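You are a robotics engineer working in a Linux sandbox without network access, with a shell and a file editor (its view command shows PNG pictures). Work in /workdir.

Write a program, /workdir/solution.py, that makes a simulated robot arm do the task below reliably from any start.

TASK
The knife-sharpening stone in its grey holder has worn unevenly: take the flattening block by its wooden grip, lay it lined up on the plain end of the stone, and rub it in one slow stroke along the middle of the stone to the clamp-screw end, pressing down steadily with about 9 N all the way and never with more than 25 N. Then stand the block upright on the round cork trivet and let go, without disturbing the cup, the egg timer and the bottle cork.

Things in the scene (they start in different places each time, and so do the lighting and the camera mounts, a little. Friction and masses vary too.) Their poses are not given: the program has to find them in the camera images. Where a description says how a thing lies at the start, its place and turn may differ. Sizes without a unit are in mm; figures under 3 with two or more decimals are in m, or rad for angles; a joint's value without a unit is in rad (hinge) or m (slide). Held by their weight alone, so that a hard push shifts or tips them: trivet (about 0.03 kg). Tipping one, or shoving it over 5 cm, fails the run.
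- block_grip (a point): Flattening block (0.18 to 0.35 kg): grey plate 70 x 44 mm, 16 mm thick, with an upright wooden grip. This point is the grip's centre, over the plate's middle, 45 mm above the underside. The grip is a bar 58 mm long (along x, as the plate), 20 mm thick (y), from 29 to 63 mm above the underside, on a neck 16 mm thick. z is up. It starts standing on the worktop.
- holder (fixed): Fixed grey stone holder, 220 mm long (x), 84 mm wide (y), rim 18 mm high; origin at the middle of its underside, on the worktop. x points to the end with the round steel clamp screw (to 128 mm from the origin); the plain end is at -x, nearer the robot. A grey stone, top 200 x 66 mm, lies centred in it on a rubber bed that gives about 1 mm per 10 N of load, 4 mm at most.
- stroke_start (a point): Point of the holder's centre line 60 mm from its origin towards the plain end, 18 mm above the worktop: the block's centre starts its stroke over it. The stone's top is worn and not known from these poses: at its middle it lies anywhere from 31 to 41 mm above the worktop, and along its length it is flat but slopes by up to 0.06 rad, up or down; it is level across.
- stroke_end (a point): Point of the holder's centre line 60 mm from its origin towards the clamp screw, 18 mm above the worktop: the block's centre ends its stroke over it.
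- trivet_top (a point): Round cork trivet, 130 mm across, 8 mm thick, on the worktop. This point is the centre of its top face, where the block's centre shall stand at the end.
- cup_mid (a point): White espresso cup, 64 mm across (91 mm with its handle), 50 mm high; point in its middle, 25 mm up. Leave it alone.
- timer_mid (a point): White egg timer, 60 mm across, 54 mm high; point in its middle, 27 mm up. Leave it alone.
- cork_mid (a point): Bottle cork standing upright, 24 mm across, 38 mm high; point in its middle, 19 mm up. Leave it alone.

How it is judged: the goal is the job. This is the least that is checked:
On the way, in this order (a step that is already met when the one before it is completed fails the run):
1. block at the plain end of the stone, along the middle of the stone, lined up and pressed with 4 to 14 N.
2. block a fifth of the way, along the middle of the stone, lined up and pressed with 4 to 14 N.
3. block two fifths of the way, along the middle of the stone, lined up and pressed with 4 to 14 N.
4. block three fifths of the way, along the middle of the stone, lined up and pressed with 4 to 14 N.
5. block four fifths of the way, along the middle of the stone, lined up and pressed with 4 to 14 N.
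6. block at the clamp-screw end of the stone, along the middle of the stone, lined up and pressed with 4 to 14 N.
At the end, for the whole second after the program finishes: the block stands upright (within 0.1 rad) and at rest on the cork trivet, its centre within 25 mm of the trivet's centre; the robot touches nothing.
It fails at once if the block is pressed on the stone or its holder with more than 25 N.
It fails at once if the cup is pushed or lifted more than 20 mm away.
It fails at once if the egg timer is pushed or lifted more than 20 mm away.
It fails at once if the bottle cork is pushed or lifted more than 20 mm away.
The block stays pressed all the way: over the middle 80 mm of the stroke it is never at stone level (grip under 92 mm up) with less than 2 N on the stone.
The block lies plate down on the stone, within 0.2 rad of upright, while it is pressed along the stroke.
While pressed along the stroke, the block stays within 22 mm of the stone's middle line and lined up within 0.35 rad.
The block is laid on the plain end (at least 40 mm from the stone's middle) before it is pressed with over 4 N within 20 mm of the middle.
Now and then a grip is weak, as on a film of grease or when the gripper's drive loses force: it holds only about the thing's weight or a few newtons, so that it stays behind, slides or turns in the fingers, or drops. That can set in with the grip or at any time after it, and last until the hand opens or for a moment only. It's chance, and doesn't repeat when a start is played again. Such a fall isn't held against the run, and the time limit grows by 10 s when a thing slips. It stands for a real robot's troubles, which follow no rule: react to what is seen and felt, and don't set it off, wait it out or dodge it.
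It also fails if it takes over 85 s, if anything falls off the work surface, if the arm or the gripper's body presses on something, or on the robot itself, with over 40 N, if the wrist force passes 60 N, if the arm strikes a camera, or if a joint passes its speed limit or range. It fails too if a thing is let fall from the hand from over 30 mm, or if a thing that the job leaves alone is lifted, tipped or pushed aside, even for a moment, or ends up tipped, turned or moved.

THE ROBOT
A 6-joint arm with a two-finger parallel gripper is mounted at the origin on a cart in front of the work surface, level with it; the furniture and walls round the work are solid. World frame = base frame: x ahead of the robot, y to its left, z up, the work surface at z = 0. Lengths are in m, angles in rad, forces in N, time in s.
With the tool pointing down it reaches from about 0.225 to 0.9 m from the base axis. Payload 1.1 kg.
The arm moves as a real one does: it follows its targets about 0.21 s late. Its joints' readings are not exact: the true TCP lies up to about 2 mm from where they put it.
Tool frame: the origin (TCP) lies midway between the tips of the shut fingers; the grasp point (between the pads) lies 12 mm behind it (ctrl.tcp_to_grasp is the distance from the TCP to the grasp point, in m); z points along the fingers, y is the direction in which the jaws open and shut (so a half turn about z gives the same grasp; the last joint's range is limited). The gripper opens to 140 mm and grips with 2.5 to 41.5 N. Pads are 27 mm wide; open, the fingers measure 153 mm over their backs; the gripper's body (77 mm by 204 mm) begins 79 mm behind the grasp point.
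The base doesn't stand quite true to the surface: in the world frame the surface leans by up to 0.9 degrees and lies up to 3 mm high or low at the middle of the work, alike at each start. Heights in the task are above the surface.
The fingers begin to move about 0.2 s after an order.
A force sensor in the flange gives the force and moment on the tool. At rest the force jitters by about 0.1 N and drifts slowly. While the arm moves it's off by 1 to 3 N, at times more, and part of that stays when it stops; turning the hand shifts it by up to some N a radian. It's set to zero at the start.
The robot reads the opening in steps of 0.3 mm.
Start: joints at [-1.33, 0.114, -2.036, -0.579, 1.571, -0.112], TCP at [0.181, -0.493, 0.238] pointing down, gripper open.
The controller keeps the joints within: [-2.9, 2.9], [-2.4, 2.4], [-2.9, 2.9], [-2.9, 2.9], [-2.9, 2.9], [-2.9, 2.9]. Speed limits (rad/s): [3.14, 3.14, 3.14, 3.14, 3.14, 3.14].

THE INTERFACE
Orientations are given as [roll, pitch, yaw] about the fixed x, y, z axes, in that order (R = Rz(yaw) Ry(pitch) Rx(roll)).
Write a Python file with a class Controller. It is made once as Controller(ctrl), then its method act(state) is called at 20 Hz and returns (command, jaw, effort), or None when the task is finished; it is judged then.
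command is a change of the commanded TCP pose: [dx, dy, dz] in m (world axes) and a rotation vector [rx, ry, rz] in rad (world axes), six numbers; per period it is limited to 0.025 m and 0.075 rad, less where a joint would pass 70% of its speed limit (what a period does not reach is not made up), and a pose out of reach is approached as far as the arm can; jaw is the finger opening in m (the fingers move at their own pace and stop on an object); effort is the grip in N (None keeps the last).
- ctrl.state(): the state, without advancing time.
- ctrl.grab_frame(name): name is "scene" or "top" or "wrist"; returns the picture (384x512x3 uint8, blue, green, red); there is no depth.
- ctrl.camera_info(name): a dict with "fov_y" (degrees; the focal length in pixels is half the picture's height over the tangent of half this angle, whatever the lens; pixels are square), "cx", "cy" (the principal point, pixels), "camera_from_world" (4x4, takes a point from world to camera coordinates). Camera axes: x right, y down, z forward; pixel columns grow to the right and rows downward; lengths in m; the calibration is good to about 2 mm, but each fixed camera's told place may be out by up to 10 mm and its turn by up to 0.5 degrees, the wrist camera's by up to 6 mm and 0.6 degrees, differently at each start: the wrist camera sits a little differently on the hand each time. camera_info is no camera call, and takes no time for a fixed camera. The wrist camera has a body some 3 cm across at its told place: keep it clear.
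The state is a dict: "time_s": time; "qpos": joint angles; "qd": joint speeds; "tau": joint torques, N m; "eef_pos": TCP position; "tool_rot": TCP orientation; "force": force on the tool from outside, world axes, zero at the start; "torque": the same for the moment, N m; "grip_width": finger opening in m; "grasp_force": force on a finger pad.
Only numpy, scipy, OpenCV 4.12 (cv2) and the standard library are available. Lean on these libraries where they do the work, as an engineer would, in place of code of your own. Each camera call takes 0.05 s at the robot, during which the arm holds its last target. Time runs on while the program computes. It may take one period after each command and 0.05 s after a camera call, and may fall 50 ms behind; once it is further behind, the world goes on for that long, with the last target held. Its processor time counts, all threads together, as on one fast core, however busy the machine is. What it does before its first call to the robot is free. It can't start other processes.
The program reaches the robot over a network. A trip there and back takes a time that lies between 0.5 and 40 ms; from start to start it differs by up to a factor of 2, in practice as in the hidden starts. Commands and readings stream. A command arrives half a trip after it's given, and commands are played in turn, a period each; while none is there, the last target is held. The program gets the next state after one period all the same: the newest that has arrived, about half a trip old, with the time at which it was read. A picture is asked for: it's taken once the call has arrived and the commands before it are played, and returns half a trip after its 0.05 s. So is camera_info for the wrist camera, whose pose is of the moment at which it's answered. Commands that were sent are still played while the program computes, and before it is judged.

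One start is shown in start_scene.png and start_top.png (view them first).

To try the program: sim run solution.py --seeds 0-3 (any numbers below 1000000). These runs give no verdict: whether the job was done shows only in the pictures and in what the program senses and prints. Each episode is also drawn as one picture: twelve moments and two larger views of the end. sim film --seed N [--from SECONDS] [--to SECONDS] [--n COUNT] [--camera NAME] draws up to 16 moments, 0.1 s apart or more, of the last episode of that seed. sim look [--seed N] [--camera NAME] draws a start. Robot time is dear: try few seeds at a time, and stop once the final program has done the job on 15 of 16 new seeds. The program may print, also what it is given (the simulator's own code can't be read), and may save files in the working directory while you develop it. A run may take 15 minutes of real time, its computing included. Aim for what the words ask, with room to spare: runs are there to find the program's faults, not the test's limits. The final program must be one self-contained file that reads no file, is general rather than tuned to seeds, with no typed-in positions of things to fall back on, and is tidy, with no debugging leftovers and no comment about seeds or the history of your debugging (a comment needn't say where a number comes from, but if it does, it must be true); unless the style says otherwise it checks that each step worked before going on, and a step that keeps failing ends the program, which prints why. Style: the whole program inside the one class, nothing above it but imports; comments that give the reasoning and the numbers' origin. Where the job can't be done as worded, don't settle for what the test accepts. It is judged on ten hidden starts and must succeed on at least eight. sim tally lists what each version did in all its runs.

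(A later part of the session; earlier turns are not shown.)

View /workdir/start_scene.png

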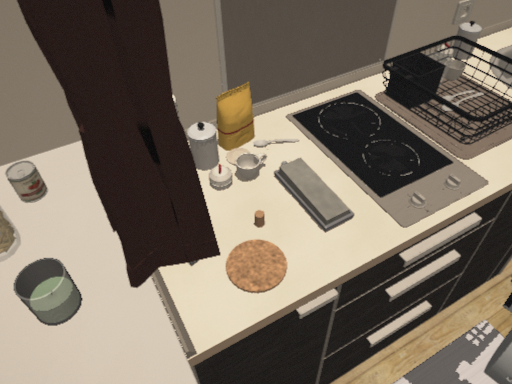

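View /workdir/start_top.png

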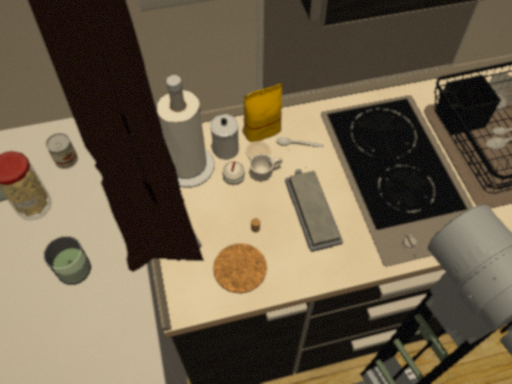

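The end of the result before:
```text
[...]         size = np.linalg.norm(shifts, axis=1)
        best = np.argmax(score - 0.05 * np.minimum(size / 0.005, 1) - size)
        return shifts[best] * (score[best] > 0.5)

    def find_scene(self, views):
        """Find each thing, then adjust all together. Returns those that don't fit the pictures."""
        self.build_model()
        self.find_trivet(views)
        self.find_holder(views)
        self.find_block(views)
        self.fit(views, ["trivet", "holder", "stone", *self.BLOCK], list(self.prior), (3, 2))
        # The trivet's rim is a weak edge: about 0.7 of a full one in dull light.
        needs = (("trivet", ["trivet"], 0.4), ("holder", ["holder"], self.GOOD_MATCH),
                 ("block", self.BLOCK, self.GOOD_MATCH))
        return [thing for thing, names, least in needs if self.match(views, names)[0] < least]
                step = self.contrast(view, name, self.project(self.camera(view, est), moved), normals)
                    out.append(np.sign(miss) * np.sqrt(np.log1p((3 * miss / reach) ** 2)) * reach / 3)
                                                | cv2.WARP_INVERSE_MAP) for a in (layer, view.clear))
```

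```bash
cd /workdir; python3 - <<'E'
s=open('solution.py').read()
def rep(a,b):
    global s
    assert s.count(a)==1,(a,s.count(a)); s=s.replace(a,b)
rep('''        speed, regripped, path = 0.0, False, []
''','''        speed, regripped, path, loads = 0.0, False, [], []
''')
rep('''        while (place := self.apply(from_world, self.block()[:3, 3]))[0] < self.HALF_STROKE:
''','''        while True:
            along, across, _ = self.apply(from_world, self.block()[:3, 3])
            arrived = along >= self.HALF_STROKE
''')
rep("if self.weak() or now - looked >","if arrived or self.weak() or now - looked >")
rep('''                    speed, regripped = 0.0, True
''','''                    speed, regripped = 0.0, True
                elif arrived:
                    break
''')
rep("np.clip(-place[1] / 0.02","np.clip(-across / 0.02")
rep('''heading * speed, target)
        yield from self.press(self.PRESS)
        self.rubbed = True
''','''heading * speed, target)
            loads.append(self.load())
        yield from self.press(self.PRESS)
        self.rubbed = True
        if loads:
            print(f"Stroke: {np.mean(loads):.1f} N on average, {min(loads):.1f} to {max(loads):.1f}.")
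'''.replace('''f"Stroke: {np.mean(loads):.1f} N on average, {min(loads):.1f} to {max(loads):.1f}."''','''f"Stroke: {min(loads):.1f} to {max(loads):.1f} N, mean {np.mean(loads):.1f} N."'''))
rep('''                step = self.contrast(view, name, self.project(self.camera(view, est), moved), normals)
''','''                moved = self.project(self.camera(view, est), moved)
                step = self.contrast(view, name, moved, normals)
''')
rep('''                    out.append(np.sign(miss) * np.sqrt(np.log1p((3 * miss / reach) ** 2)) * reach / 3)
''','''                    scale = reach / 3
                    out.append(np.sign(miss) * scale * np.sqrt(np.log1p((miss / scale) ** 2)))
''')
rep('''            warped, seen = (cv2.warpPerspective(a, H, tuple(size), flags=cv2.INTER_LINEAR
                                                | cv2.WARP_INVERSE_MAP) for a in (layer, view.clear))
''','''            warped, seen = (cv2.warpPerspective(image, np.linalg.inv(H), tuple(size))
                            for image in (layer, view.clear))
''')
rep('''Spreads are about half the limits the task gives;
        # a spread of 1 leaves the value free.''','''Spreads are of the order of the task's tolerances;
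        # a spread of 1 leaves the value free.''')
rep("    # ------------------------------------------------------------------ geometry\n","    # ------------------------------------------------------------------ geometry\n")
open('solution.py','w').write(s)
E
awk 'length>100' solution.py; python3 - <<'E'
import pickle,numpy as np,glob
from solution import Controller as C
for f in sorted(glob.glob('d/r*.pk')):
  log,pics,M,K,est=pickle.load(open(f,'rb'))
  c=C.__new__(C);c.mount=M;c.K=K;c.build_model();c.est=pics[3][5]
  o=[]
  for p in pics[:3]:
    v=c.make_view(*p[1:4]); px=c.project(c.camera(v)@c.frame('trivet'),c.solids['trivet'][1]*.7); o.append(np.median(c.sample(v.cues['wood'],px[None])))
  print(f,np.round(o,2))
E
cat solution.py wrap.py > dev.py; sim run dev.py --seeds 35; sim run dev.py --seeds 38;sim run dev.py --seeds 13; sim run dev.py --seeds 10
```

```text
d/r0.pk [0.38 0.38 0.38]
d/r1.pk [0.38 0.38 0.38]
d/r2.pk [0.35 0.36 0.36]
d/r3.pk [0.47 0.52 0.51]
d/r4.pk [0.4  0.47 0.45]
d/r5.pk [0.34 0.35 0.35]
d/r6.pk [0.38 0.42 0.42]
d/r7.pk [0.36 0.37 0.36]
d/r8.pk [0.5  0.52 0.52]
d/r9.pk [0.37 0.4  0.4 ]
seed 35: ran (49.5 s, 0.68 s of it while the program computed)
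  peaks (forces smoothed over 0.04 s; joint_speed as a share of its limit): {'wrist_N': 9.15, 'joint_speed': 0.54}
  printed:
     7.6 block [ 0.6466  0.2557  0.0001  0.0002  0.0004 -0.078 ] 0.99
    scene mount[ 0.0001  0.0017  0.0064 -0.0029 -0.0029 -0.0022] table[ 0.0003 -0.0189  0.0004] trivet[0.4969 0.1372] holder[ 0.5456 -0.0636  0.2859] stone[ 0.0323 -0.0311] block[ 0.6457  0.253   0.     -0.0006  0.0004 -0.0831] [0.97 0.89 0.98]
     10.6 block [ 0.6473  0.249   0.      0.0004 -0.0003 -0.0985] 0.96
     22.7 down, off by mm [ 0.7  0.5 -2.6] load 8.1
    Stroke: 7.7 to 10.4 N, mean 8.9 N.
     45.8 down, off by mm [ 0.5  0.8 -1.5] load 7.1
     48.1 block [ 0.4972  0.1382  0.008   0.     -0.0003  0.2918] 0.88
    Done: the block stands 1 mm from the trivet's centre.
    d/r10.pk stroke load min 7.7 mean 8.9 max 10.4 sd 0.43 slope [ 0.0323 -0.0311] q6 max 1.67
    held checks (t:q:shift): 14:0.9:ref-0.5,0,-1.5 15:0.9: 18:0.8: 24:0.8: 25:0.8: 26:0.9: 27:0.8: 28:0.8: 29:0.8: 30:0.8: 31:0.8: 32:0.8: 33:0.8: 34:0.8: 35:0.9:0,0,-1 36:0.8: 37:0.9: 38:0.8:0,0,-1 39:0.9: 41:0.8:
seed 35 drawn, picture: /workdir/pics/film_23_35.png
1 run
seed 38: ran (49.58 s, 0.65 s of it while the program computed)
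  peaks (forces smoothed over 0.04 s; joint_speed as a share of its limit): {'wrist_N': 8.18, 'joint_speed': 0.54}
  printed:
     7.6 block [0.5625 0.2596 0.     0.     0.0002 1.815 ] 0.95
    scene mount[-0.0001  0.0043  0.002  -0.0005 -0.0001 -0.0026] table[ 0.001  -0.0161 -0.0069] trivet[0.4402 0.169 ] holder[0.5297 0.0303 0.0878] stone[0.0295 0.0348] block[ 0.5621  0.2583 -0.      0.0003  0.0002  1.8252] [0.98 0.89 0.94]
     12.1 block [ 0.563   0.2558 -0.      0.0002 -0.0001  1.8476] 0.90
     22.6 down, off by mm [0.9 0.2 1.5] load 8.9
    Stroke: 8.0 to 10.7 N, mean 9.0 N.
     45.9 down, off by mm [0.2 0.3 0.1] load 3.3
     48.2 block [ 0.44    0.1692  0.008  -0.0001  0.0003  0.0887] 0.81
    Done: the block stands 0 mm from the trivet's centre.
    d/r11.pk stroke load min 8.0 mean 9.0 max 10.7 sd 0.40 slope [0.0295 0.0268] q6 max 1.67
    held checks (t:q:shift): 15:0.7:ref0,-0.5,0 16:0.7: 19:0.7:-1,0,0 24:0.7: 25:0.7: 26:0.7: 27:0.7: 28:0.7:-0.5,0,0 29:0.7: 30:0.7: 31:0.7:-0.5,0,0 32:0.7: 33:0.7:-0.5,0,0 34:0.7: 35:0.7:-0.5,0,0 36:0.7: 37:0.7:-0.5,0,0 38:0.7: 39:0.7: 41:0.7:-1,0,0
seed 38 drawn, picture: /workdir/pics/film_24_38.png
1 run
seed 13: ran (47.25 s, 0.66 s of it while the program computed)
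  peaks (forces smoothed over 0.04 s; joint_speed as a share of its limit): {'wrist_N': 7.4, 'joint_speed': 0.54}
  printed:
     7.6 block [ 0.4641  0.223  -0.0001 -0.      0.0001  0.9624] 0.94
    scene mount[0.0011 0.0038 0.0003 0.0085 0.0053 0.0014] table[ 0.0003 -0.0116 -0.0049] trivet[0.6302 0.2269] holder[ 0.5334 -0.0049 -0.1298] stone[ 0.0333 -0.0246] block[ 0.4644  0.2221 -0.     -0.0007  0.0002  0.9511] [0.7  0.95 0.92]
     20.4 down, off by mm [0.5 0.7 0.7] load 9.0
    Stroke: 7.9 to 10.4 N, mean 9.0 N.
     43.5 down, off by mm [ 0.2  0.9 -1. ] load 5.4
     45.9 block [ 0.6322  0.2278  0.008   0.0006 -0.0002  3.0119] 0.82
    Done: the block stands 2 mm from the trivet's centre.
    d/r12.pk stroke load min 7.9 mean 9.0 max 10.4 sd 0.41 slope [ 0.0333 -0.0258] q6 max 1.67
    held checks (t:q:shift): 14:0.5:ref1,-0.5,0 15:0.1: 17:0.7: 21:0.8: 22:0.7: 24:0.8: 25:0.8: 26:0.8:-0.5,0,0 27:0.8:0.5,0,-1 28:0.8:0.5,0,-1 29:0.8:0.5,0,-1 30:0.8: 31:0.8:0.5,0,-1 32:0.8:0.5,0,-1 33:0.8:0.5,0,-1 34:0.8:0.5,0,-1 35:0.8:0.5,0,-1 36:0.8:0.5,0,-1 37:0.8: 39:0.7:0.5,0,0
seed 13 drawn, picture: /workdir/pics/film_25_13.png
1 run
seed 10: ran (60.09 s, 0.67 s of it while the program computed)
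  peaks (forces smoothed over 0.04 s; joint_speed as a share of its limit): {'wrist_N': 8.75, 'joint_speed': 0.54}
  printed:
     7.6 block [ 0.6584  0.1333 -0.     -0.001  -0.0001  1.8336] 0.99
    scene mount[-0.0037  0.0052  0.006   0.0039 -0.0053  0.0002] table[-0.     -0.0104 -0.0046] trivet[0.5202 0.1335] holder[ 0.5112 -0.0378 -0.1943] stone[0.0374 0.0044] block[ 0.657   0.133  -0.     -0.0005  0.0003  1.8515] [0.71 0.99 0.96]
     10.1 block [ 0.6578  0.1309  0.     -0.0006  0.0001  1.8558] 0.99
     19.6 down, off by mm [0.6 0.8 2.6] load 4.3
    19.6 s: the stroke needs a square grasp; grasping again.
     21.5 block [ 0.4529 -0.0261  0.0373 -0.0007  0.0043  2.9592] 0.87
     24.0 block [ 0.4539 -0.0259  0.0373  0.0008  0.0045  2.9518] 0.88
     32.9 down, off by mm [ 0.8  0.  -0.9] load 9.0
    Stroke: 8.1 to 11.0 N, mean 9.0 N.
     56.3 down, off by mm [ 0.6  0.3 -3.1] load 6.7
     58.7 block [ 0.5211  0.1346  0.008   0.0007 -0.0001  2.9553] 0.87
    Done: the block stands 1 mm from the trivet's centre.
    d/r13.pk stroke load min 8.1 mean 9.0 max 11.0 sd 0.43 slope [ 0.0374 -0.0026] q6 max 1.69
    held checks (t:q:shift): 13:1.0:ref1,-0.5,-2.5 14:1.0: 17:1.0: 27:0.6:ref0.5,-1,-2 28:0.6: 29:0.6: 34:0.6: 35:0.7:0.5,0,-1 36:0.7:0,0,-1 37:0.7:0,0,-1 38:0.7:0,0,-1 39:0.7:0,0,-1 40:0.7:0,0,-1 41:0.7:0,0,-1 42:0.7:0,0,-1 43:0.7:0,0,-1 44:0.7:0,0,-1 45:0.7:0,0,-1 46:0.7:0,0,-1 47:0.7:0.5,0,-2 48:0.7:0,0,-1 49:0.7:0,0,-1 51:0.6:0.5,0,0
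seed 10 drawn, picture: /workdir/pics/film_26_10.png
1 run
```

```bash
cd /workdir; sed -i 's/# Cork and wood read 0.4 or more in the pictures, tinted shadows under 0.2./# The trivet reads 0.34 or more in the pictures; the ramp keeps tinted shadows out./' solution.py; sim run solution.py --seeds 1000-1003; sim run solution.py --seeds 1004-1007
```

```text
seed 1000: ran (49.33 s, 0.68 s of it while the program computed)
  peaks (forces smoothed over 0.04 s; joint_speed as a share of its limit): {'wrist_N': 8.43, 'joint_speed': 0.54}
  printed:
    Stroke: 8.0 to 10.3 N, mean 8.8 N.
    Done: the block stands 1 mm from the trivet's centre.
seed 1001: ran (49.98 s, 1.51 s of it while the program computed)
  peaks (forces smoothed over 0.04 s; joint_speed as a share of its limit): {'wrist_N': 8.18, 'joint_speed': 0.54}
  printed:
    Stroke: 7.8 to 10.4 N, mean 8.9 N.
    Done: the block stands 1 mm from the trivet's centre.
seed 1002: ran (62.78 s, 0.7 s of it while the program computed)
  peaks (forces smoothed over 0.04 s; joint_speed as a share of its limit): {'wrist_N': 7.4, 'joint_speed': 0.54}
  printed:
    21.7 s: the stroke needs a square grasp; grasping again.
    29.2 s: the grip is weak; closing again.
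    Stroke: 7.8 to 10.2 N, mean 9.2 N.
    Done: the block stands 1 mm from the trivet's centre.
seed 1003: ran (50.13 s, 1.58 s of it while the program computed)
  peaks (forces smoothed over 0.04 s; joint_speed as a share of its limit): {'wrist_N': 7.89, 'joint_speed': 0.54}
  printed:
    Stroke: 8.2 to 10.7 N, mean 9.0 N.
    Done: the block stands 1 mm from the trivet's centre.
seed 1000 drawn, picture: /workdir/pics/film_30_1000.png
seed 1001 drawn, picture: /workdir/pics/film_30_1001.png
seed 1002 drawn, picture: /workdir/pics/film_30_1002.png
seed 1003 drawn, picture: /workdir/pics/film_30_1003.png
4 run
seed 1004: ran (47.89 s, 0.65 s of it while the program computed)
  peaks (forces smoothed over 0.04 s; joint_speed as a share of its limit): {'wrist_N': 7.84, 'joint_speed': 0.54}
  printed:
    Stroke: 7.9 to 10.2 N, mean 9.0 N.
    Done: the block stands 1 mm from the trivet's centre.
seed 1005: ran (50.03 s, 0.62 s of it while the program computed)
  peaks (forces smoothed over 0.04 s; joint_speed as a share of its limit): {'wrist_N': 7.99, 'joint_speed': 0.54}
  printed:
    Stroke: 8.0 to 10.7 N, mean 9.1 N.
    Done: the block stands 1 mm from the trivet's centre.
seed 1006: ran (47.07 s, 0.71 s of it while the program computed)
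  peaks (forces smoothed over 0.04 s; joint_speed as a share of its limit): {'wrist_N': 8.14, 'joint_speed': 0.54}
  printed:
    Stroke: 7.8 to 10.0 N, mean 9.0 N.
    Done: the block stands 2 mm from the trivet's centre.
seed 1007: ran (63.58 s, 0.57 s of it while the program computed)
  peaks (forces smoothed over 0.04 s; joint_speed as a share of its limit): {'wrist_N': 8.24, 'joint_speed': 0.54}
  printed:
    25.7 s: the grip gave way in the stroke; renewing it.
    30.8 s: the block stayed behind on the stone; grasping again.
    Stroke: 8.1 to 10.1 N, mean 9.1 N.
    Done: the block stands 1 mm from the trivet's centre.
seed 1004 drawn, picture: /workdir/pics/film_34_1004.png
seed 1005 drawn, picture: /workdir/pics/film_34_1005.png
seed 1006 drawn, picture: /workdir/pics/film_34_1006.png
seed 1007 drawn, picture: /workdir/pics/film_34_1007.png
4 run
```

```bash
cd /workdir; sim film --seed 1007 --from 24.5 --to 32 --n 16 --camera wrist
```

View /workdir/pics/film_34_1007.png

```text
picture: /workdir/pics/part_1_1007.png
```

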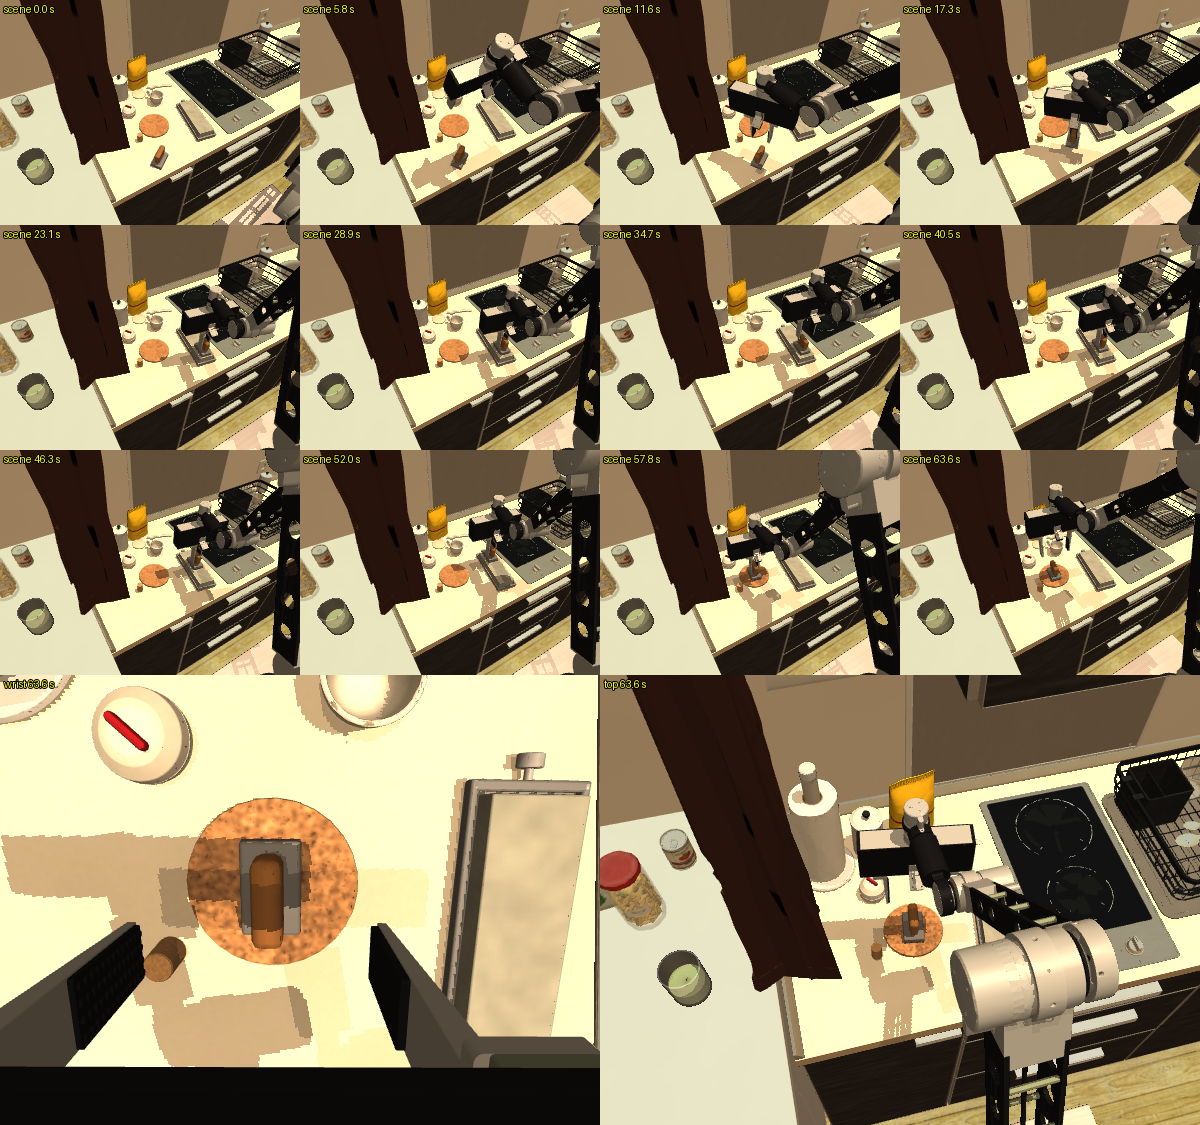

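View /workdir/pics/part_1_1007.png

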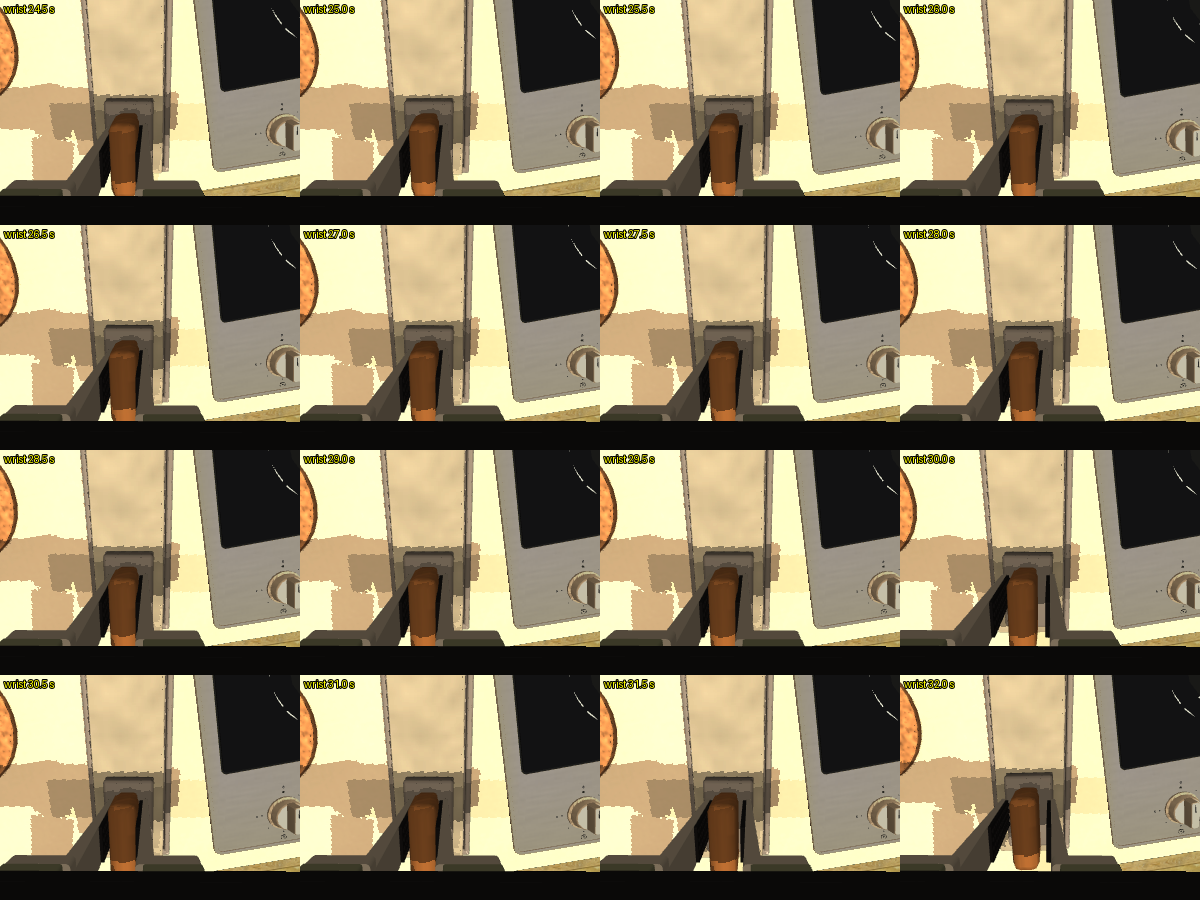

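```bash
cd /workdir; sim run solution.py --seeds 1008-1011; sim run solution.py --seeds 1012-1015
```

```text
seed 1008: ran (49.04 s, 0.72 s of it while the program computed)
  peaks (forces smoothed over 0.04 s; joint_speed as a share of its limit): {'wrist_N': 8.55, 'joint_speed': 0.54}
  printed:
    Stroke: 8.3 to 10.2 N, mean 8.9 N.
    Done: the block stands 1 mm from the trivet's centre.
seed 1009: ran (58.38 s, 0.68 s of it while the program computed)
  peaks (forces smoothed over 0.04 s; joint_speed as a share of its limit): {'wrist_N': 8.02, 'joint_speed': 0.54}
  printed:
    19.5 s: the stroke needs a square grasp; grasping again.
    Stroke: 8.1 to 11.1 N, mean 9.0 N.
    Done: the block stands 1 mm from the trivet's centre.
seed 1010: ran (48.58 s, 0.72 s of it while the program computed)
  peaks (forces smoothed over 0.04 s; joint_speed as a share of its limit): {'wrist_N': 8.93, 'joint_speed': 0.54}
  printed:
    Stroke: 8.2 to 11.0 N, mean 9.1 N.
    Done: the block stands 3 mm from the trivet's centre.
seed 1011: ran (49.15 s, 1.49 s of it while the program computed)
  peaks (forces smoothed over 0.04 s; joint_speed as a share of its limit): {'wrist_N': 7.37, 'joint_speed': 0.54}
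  printed:
    Stroke: 8.1 to 10.3 N, mean 8.9 N.
    Done: the block stands 1 mm from the trivet's centre.
seed 1008 drawn, picture: /workdir/pics/film_38_1008.png
seed 1009 drawn, picture: /workdir/pics/film_38_1009.png
seed 1010 drawn, picture: /workdir/pics/film_38_1010.png
seed 1011 drawn, picture: /workdir/pics/film_38_1011.png
4 run
seed 1012: ran (59.2 s, 0.68 s of it while the program computed)
  peaks (forces smoothed over 0.04 s; joint_speed as a share of its limit): {'wrist_N': 8.64, 'joint_speed': 0.54}
  printed:
    14.8 s: the grip is weak; closing again.
    17.9 s: the grip did not hold; grasping again.
    Stroke: 8.0 to 10.7 N, mean 9.0 N.
    Done: the block stands 1 mm from the trivet's centre.
seed 1013: ran (58.52 s, 0.64 s of it while the program computed)
  peaks (forces smoothed over 0.04 s; joint_speed as a share of its limit): {'wrist_N': 15.98, 'joint_speed': 0.54}
  printed:
    18.7 s: the grip did not hold; grasping again.
    Stroke: 8.1 to 11.0 N, mean 9.1 N.
    Done: the block stands 1 mm from the trivet's centre.
seed 1014: ran (46.27 s, 0.72 s of it while the program computed)
  peaks (forces smoothed over 0.04 s; joint_speed as a share of its limit): {'wrist_N': 7.94, 'joint_speed': 0.54}
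  printed:
    Stroke: 8.1 to 10.5 N, mean 9.1 N.
    Done: the block stands 1 mm from the trivet's centre.
seed 1015: ran (49.93 s, 1.37 s of it while the program computed)
  peaks (forces smoothed over 0.04 s; joint_speed as a share of its limit): {'wrist_N': 8.8, 'joint_speed': 0.54}
  printed:
    13.6 s: the grip is weak; closing again.
    Stroke: 7.6 to 10.4 N, mean 9.0 N.
    Done: the block stands 2 mm from the trivet's centre.
seed 1012 drawn, picture: /workdir/pics/film_42_1012.png
seed 1013 drawn, picture: /workdir/pics/film_42_1013.png
seed 1014 drawn, picture: /workdir/pics/film_42_1014.png
seed 1015 drawn, picture: /workdir/pics/film_42_1015.png
4 run
```

```bash
cd /workdir; python3 - <<'E'
import cv2,glob,numpy as np
t=[]
for s in range(1000,1016):
    im=cv2.imread(glob.glob(f'pics/film_*_{s}.png')[0])
    a=cv2.resize(im[70:200,90:230],(260,240),interpolation=cv2.INTER_CUBIC);b=cv2.resize(im[520:650,990:1130],(260,240),interpolation=cv2.INTER_CUBIC)
    w=cv2.resize(im[675:,:600],(260,200));c=cv2.resize(im[780:1100,740:1100],(260,200))
    o=np.vstack([np.hstack([a,b]),np.hstack([w,c])]);cv2.putText(o,str(s),(5,20),0,.7,(0,255,0),2);t.append(o)
cv2.imwrite('m.png',np.vstack([np.hstack(t[i:i+4]) for i in range(0,16,4)]))
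E
sim film --seed 1013 --from 14.5 --to 20.5 --n 16 --camera wrist; sim tally
```

View /workdir/m.png

View /workdir/pics/part_2_1013.png

```text
picture: /workdir/pics/part_2_1013.png
versions 1-7: 10 runs
version 8, dev.py: 1 runs, on seeds 3; peak wrist force 8 N, highest fall 1 mm, largest shift of a thing to be left alone 0 mm
version 9, dev.py: 1 runs, on seeds 3; peak wrist force 9 N, highest fall 0 mm, largest shift of a thing to be left alone 0 mm
version 10, dev.py: 1 runs, on seeds 3; peak wrist force 7 N, highest fall 0 mm, largest shift of a thing to be left alone 0 mm
version 11, dev.py: 3 runs, on seeds 0-2; peak wrist force 9 N, highest fall 0 mm, largest shift of a thing to be left alone 0 mm
version 12, probe5.py: 1 runs, on seeds 12; peak wrist force 0 N, highest fall 0 mm, largest shift of a thing to be left alone 0 mm
version 13, dev1.py: 1 runs, on seeds 20; peak wrist force 10 N, highest fall 0 mm, largest shift of a thing to be left alone 0 mm
version 14, dev2.py: 1 runs, on seeds 11; peak wrist force 3 N, highest fall 38 mm, largest shift of a thing to be left alone 0 mm
version 15, dev3.py: 1 runs, on seeds 23; peak wrist force 9 N, highest fall 0 mm, largest shift of a thing to be left alone 0 mm
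version 16, dev1.py: 1 runs, on seeds 25; peak wrist force 9 N, highest fall 0 mm, largest shift of a thing to be left alone 0 mm
version 17, dev2.py: 1 runs, on seeds 14; peak wrist force 8 N, highest fall 0 mm, largest shift of a thing to be left alone 0 mm
version 18, dev.py: 4 runs, on seeds 10,13,35,38; peak wrist force 9 N, highest fall 0 mm, largest shift of a thing to be left alone 0 mm
version 19, solution.py as it stands: 16 runs, on seeds 1000-1015; peak wrist force 16 N, highest fall 0 mm, largest shift of a thing to be left alone 0 mm
```

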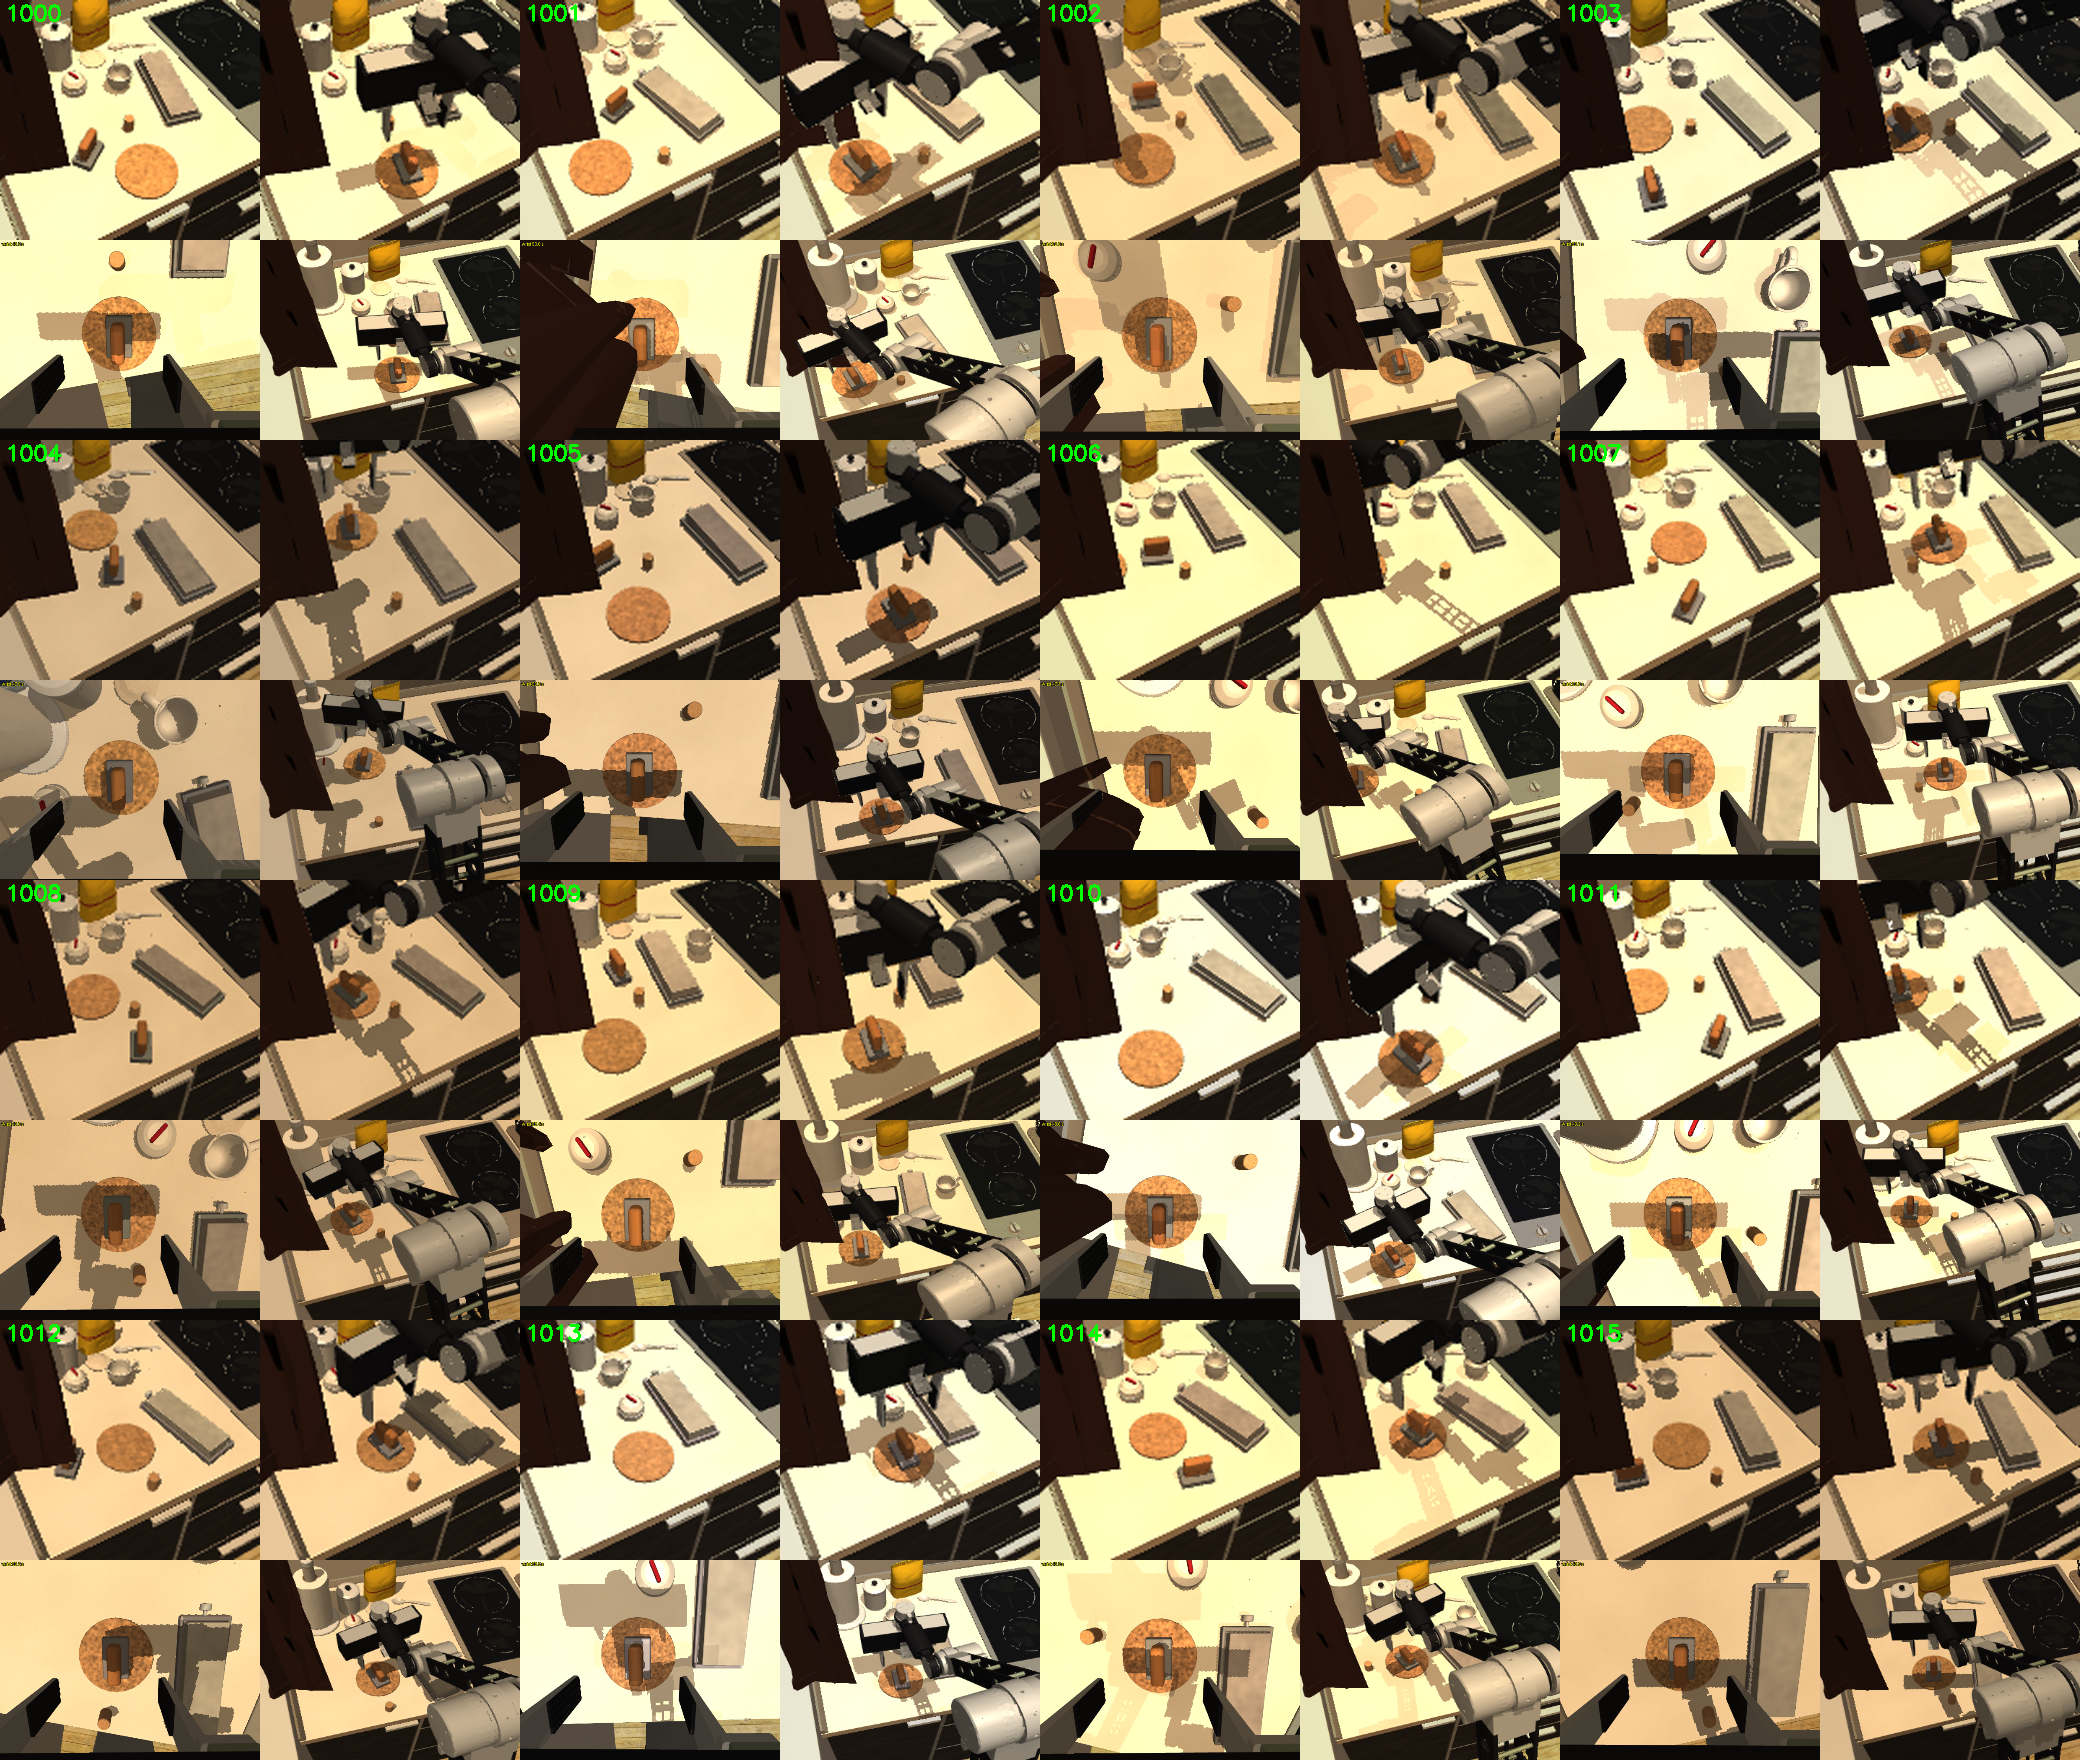

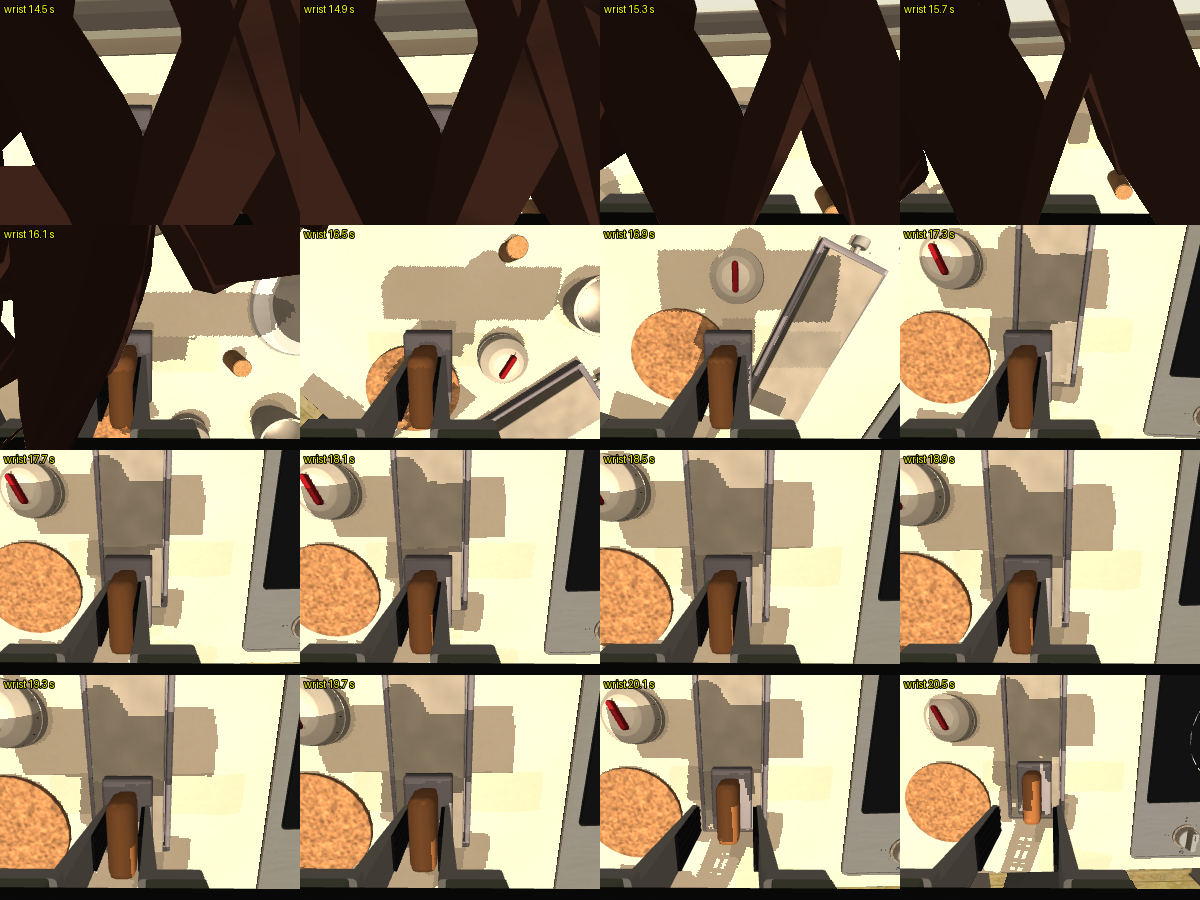

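```bash
cd /workdir; (cat solution.py wrap.py; echo "    tmax=30") > dev.py; sim run dev.py --seeds 1013; f=$(ls -t d/r*.pk|head -1); python3 show.py $f 2 17.3 20
```

```text
seed 1013: ran (31.37 s, 0.67 s of it while the program computed)
  peaks (forces smoothed over 0.04 s; joint_speed as a share of its limit): {'wrist_N': 15.97, 'joint_speed': 0.54}
  printed:
     7.6 block [0.5902 0.27   0.0001 0.0001 0.0002 1.5379] 0.97
    scene mount[-0.0041  0.0025  0.002   0.0024  0.0019  0.0002] table[-0.0001 -0.0108 -0.0003] trivet[0.4913 0.1105] holder[ 0.5821 -0.029  -0.022 ] stone[ 0.03   -0.0312] block[0.5891 0.2671 0.     0.0004 0.0003 1.5428] [0.94 0.72 0.97]
    18.7 s: the grip did not hold; grasping again.
     20.8 block [ 0.5246 -0.0262  0.0319  0.0002  0.0306 -0.0187] 0.85
     21.7 block [ 0.5247 -0.0263  0.0319 -0.0001  0.0307 -0.0214] 0.85
    d/r14.pk stroke load min 0.0 mean 0.0 max 0.0 sd 0.00 slope [ 0.03   -0.0312] q6 max 1.67
    held checks (t:q:shift): 14:0.0:ref 15:0.0: 18:0.6:-1,0,-8 25:0.6:ref0,-1.5,-3 26:0.7: 27:0.7:
seed 1013 drawn, picture: /workdir/pics/film_43_1013.png
1 run
17.34 lay_on_stone/carry/check_hanging/rest [526.  -12.1  91.3] [-0.6 -4.  -3.9] L-1.5 w19.7 g41.5
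17.44 lay_on_stone/carry/check_hanging/rest [524.2 -19.8  91.4] [-1.3 -3.3 -2.7] L-0.3 w19.7 g41.5
17.54 lay_on_stone/carry/check_hanging/rest [523.3 -23.6  91.4] [-1.3 -4.  -3.5] L-1.1 w19.7 g41.5
17.64 lay_on_stone/carry/check_hanging [523.  -25.1  91.4] [-1.2 -3.5 -3.3] L-0.9 w19.7 g41.5
17.82 lay_on_stone/carry/check_hanging [522.8 -25.8  91.4] [-1.3 -3.3 -3.2] L-0.8 w19.7 g41.5
17.92 lay_on_stone/carry/check_hanging [522.9 -26.   91.4] [-1.4 -3.1 -3.3] L-1.0 w19.7 g41.5
18.02 lay_on_stone/carry/check_hanging [523.4 -26.2  90.2] [-1.4 -3.8 -2.8] L-0.5 w19.7 g41.5
18.12 lay_on_stone/carry/check_hanging [523.4 -26.3  85.8] [-0.4 -3.6 -3. ] L-0.6 w19.7 g41.5
18.22 lay_on_stone/carry/check_hanging [523.2 -26.3  79.3] [-0.7 -3.7 -2.4] L-0.0 w19.7 g41.5
18.32 lay_on_stone/carry/check_hanging [523.1 -26.3  71.9] [-0.8 -3.2 -2.8] L-0.4 w19.7 g41.5
18.42 lay_on_stone/carry/check_hanging [523.1 -26.4  64.6] [-1.  -3.4 -3.9] L-1.5 w19.7 g41.5
18.52 lay_on_stone/carry/check_hanging/rest [523.1 -26.4  58.2] [-1.7 -3.4 -3.6] L-1.3 w19.7 g41.5
18.62 lay_on_stone/carry/check_hanging/rest [524.8 -26.6  55.1] [-4.2 -2.7  9.9] L12.2 w19.7 g41.5
18.72 let_go/rest [526.  -26.8  54.4] [-5.3 -2.7 13.7] L15.9 w19.7 g41.5
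18.82 let_go/rest [526.6 -26.9  54.2] [-5.8 -2.7 15. ] L17.2 w19.7 g41.5
18.92 let_go/rest [526.8 -26.9  54.1] [-6.2 -2.8 15.1] L17.3 w19.7 g41.5
19.02 let_go/rest [525.5 -26.7  52.4] [-1.8 -3.7 -0.4] L2.0 w24.4 g0.0
19.12 let_go [524.6 -26.6  50.9] [-1.1 -3.2 -0.1] L2.2 w25.8 g0.0
19.22 let_go [524.2 -26.5  50.5] [-0.6 -3.2 -0. ] L2.3 w26.0 g0.4
19.32 let_go [523.9 -26.5  50.3] [-0.5 -3.5  0.5] L2.8 w26.0 g0.1
19.42 let_go [523.3 -26.4  50.5] [-0.9 -3.4 -0.3] L2.0 w26.0 g0.0
19.52 let_go [523.  -26.3  52.1] [-1.1 -3.5  0. ] L2.4 w26.0 g0.0
19.62 let_go [522.9 -26.3  54. ] [-1.2 -3.6  0.4] L2.7 w26.0 g0.0
19.72 let_go [522.5 -26.3  55.6] [-1.  -3.7  0.5] L2.8 w26.0 g0.0
19.82 let_go [522.3 -26.2  59.3] [-1.1 -3.1 -0.3] L2.1 w34.9 g0.0
19.92 let_go [522.7 -26.3  67.2] [-0.5 -3.5 -0.5] L1.9 w44.6 g0.0
```

```bash
cd /workdir; python3 - <<'E'
s=open('solution.py').read()
def rep(a,b):
    global s
    assert s.count(a)==1,(a,s.count(a)); s=s.replace(a,b)
a=s.index("    def slipped(");b=s.index("    # ------------------------------------------------------------------ geometry")
s=s[:a]+'''    def shift_in_hand(self):
        """How far the block has slid between the pads (tool frame); zero if it can't be seen.

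        What is left of the camera's error shows as a few mm of shift. That is taken from the
        first clear picture of a grasp: the curtain may hide the block at the start.
        """
        view = self.snap()
        xs, zs = np.arange(-20, 21) / 1000, np.arange(-9, 36) / 1000
        if self.sighting is None:
            shift = self.bar_shift(view, self.held, xs, np.arange(-4, 5) / 1000, zs)
            if shift is not None and abs(shift[0]) < self.SLIP and shift[2] < self.SLIP:
                self.sighting, shift = shift, None
        else:
            shift = self.bar_shift(view, self.pose(self.sighting) @ self.held, xs, 0, zs)
        return np.zeros(3) if shift is None else shift * (1, 0, 1)

    def slipped(self, hanging=False):
        """Whether the grip is weak or the block has slid; if so, its new place is taken over."""
        shift = self.shift_in_hand()
        if hanging:  # it can't have risen, and believing so would drive it into the surface
            shift[2] = max(shift[2], 0)
        if np.linalg.norm(shift) < self.SLIP and not self.weak():
            return False
        self.held = self.pose(shift) @ self.held
        return True

'''+s[b:]
rep('''        self.held = np.linalg.inv(grasp)
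        steps = np.arange(-3, 3.1, 0.5) / 1000
        self.sighting = self.bar_shift(self.snap(), self.held, steps, steps, steps)
''','''        self.held, self.sighting = np.linalg.inv(grasp), None
        self.shift_in_hand()  # the picture that later ones are compared with
''')
rep("how far from there the camera saw it just after the grasp","how far from there the camera first saw it")
rep('''        if self.slipped():
            # A grip''','''        if self.slipped(hanging=True):
            # A grip''')
rep("self.raised(below, 0.004)","self.raised(below, 0.005)")
rep("return shifts[best] * (score[best] > 0.5)","return shifts[best] if score[best] > 0.5 else None")
rep("given a small cost, so that a hidden or faint outline reads as no shift.","given a small cost, so that noise reads as no shift. None if the bar is not in sight.")
rep('''        self.jaw, self.effort = width + 0.012, self.GRIP  # the tips stay on the 44 mm plate
        for _ in range(8):''','''        self.jaw, self.effort = width + 0.016, self.GRIP  # the tips stay over the 44 mm plate
        for _ in range(12):''')
open('solution.py','w').write(s)
w=open('wrap.py').read()
w=w.replace("        q=s.match([v],['held bar']","        if d is None: s.shifts.append('%.0f:hidden'%s.state['time_s']);return d\n        q=s.match([v],['held bar']")
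open('wrap.py','w').write(w)
E
cat > re.py.txt <<'E'
import pickle,cv2,sys,time,glob,numpy as np
from solution import Controller as C
np.set_printoptions(precision=1,suppress=True,linewidth=200)
for k in range(1,15):
  log,pics,M,K,est=pickle.load(open(f'd/r{k}.pk','rb'))
  c=C.__new__(C);c.mount=M;c.K=K;c.build_model();c.sighting=None;o=[]
  for tag,im,T,w,held,e in pics:
    if held is None: c.sighting=None;continue
    c.est=e;c.held=held;v=c.make_view(im,T,None);c.snap=lambda:v
    new=c.sighting is None;t=time.time();d=c.shift_in_hand()*1e3;t=time.time()-t
    o.append(('R%s(%.2fs)'%(None if c.sighting is None else c.sighting*1e3,t) if new else '')+('%.0f,%.0f'%(d[0],d[2]) if d.any() else '.'))
  print(k,*o)
vs=[c.make_view(*p[1:4]) for p in pics[:3]];c.est=pics[3][5];ims=[]
for v,p in zip(vs,pics):
  o=cv2.resize(cv2.undistort(p[1],K,np.array([-.03,0,0,0])),None,fx=3,fy=3,interpolation=2)
  for n,col in(('holder',(0,0,255)),('stone',(0,255,0))):
    px=c.outline(v,n)[1]
    for q in px: cv2.circle(o,tuple(np.round(q*3+1).astype(int)),2,col,-1)
  m=(px.mean(0)*3).astype(int);o=cv2.copyMakeBorder(o,330,330,330,330,0);ims.append(o[m[1]:m[1]+660,m[0]:m[0]+660])
cv2.imwrite('m.png',np.hstack(ims))
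E
OMP_NUM_THREADS=1 PYTHONPATH=. python3 re.py.txt
```

View /workdir/m.png

```text
Traceback (most recent call last):
  File "/workdir/re.py.txt", line 1, in <module>
    import pickle,cv2,sys,time,glob,numpy as np
ModuleNotFoundError: No module named 'cv2'
```

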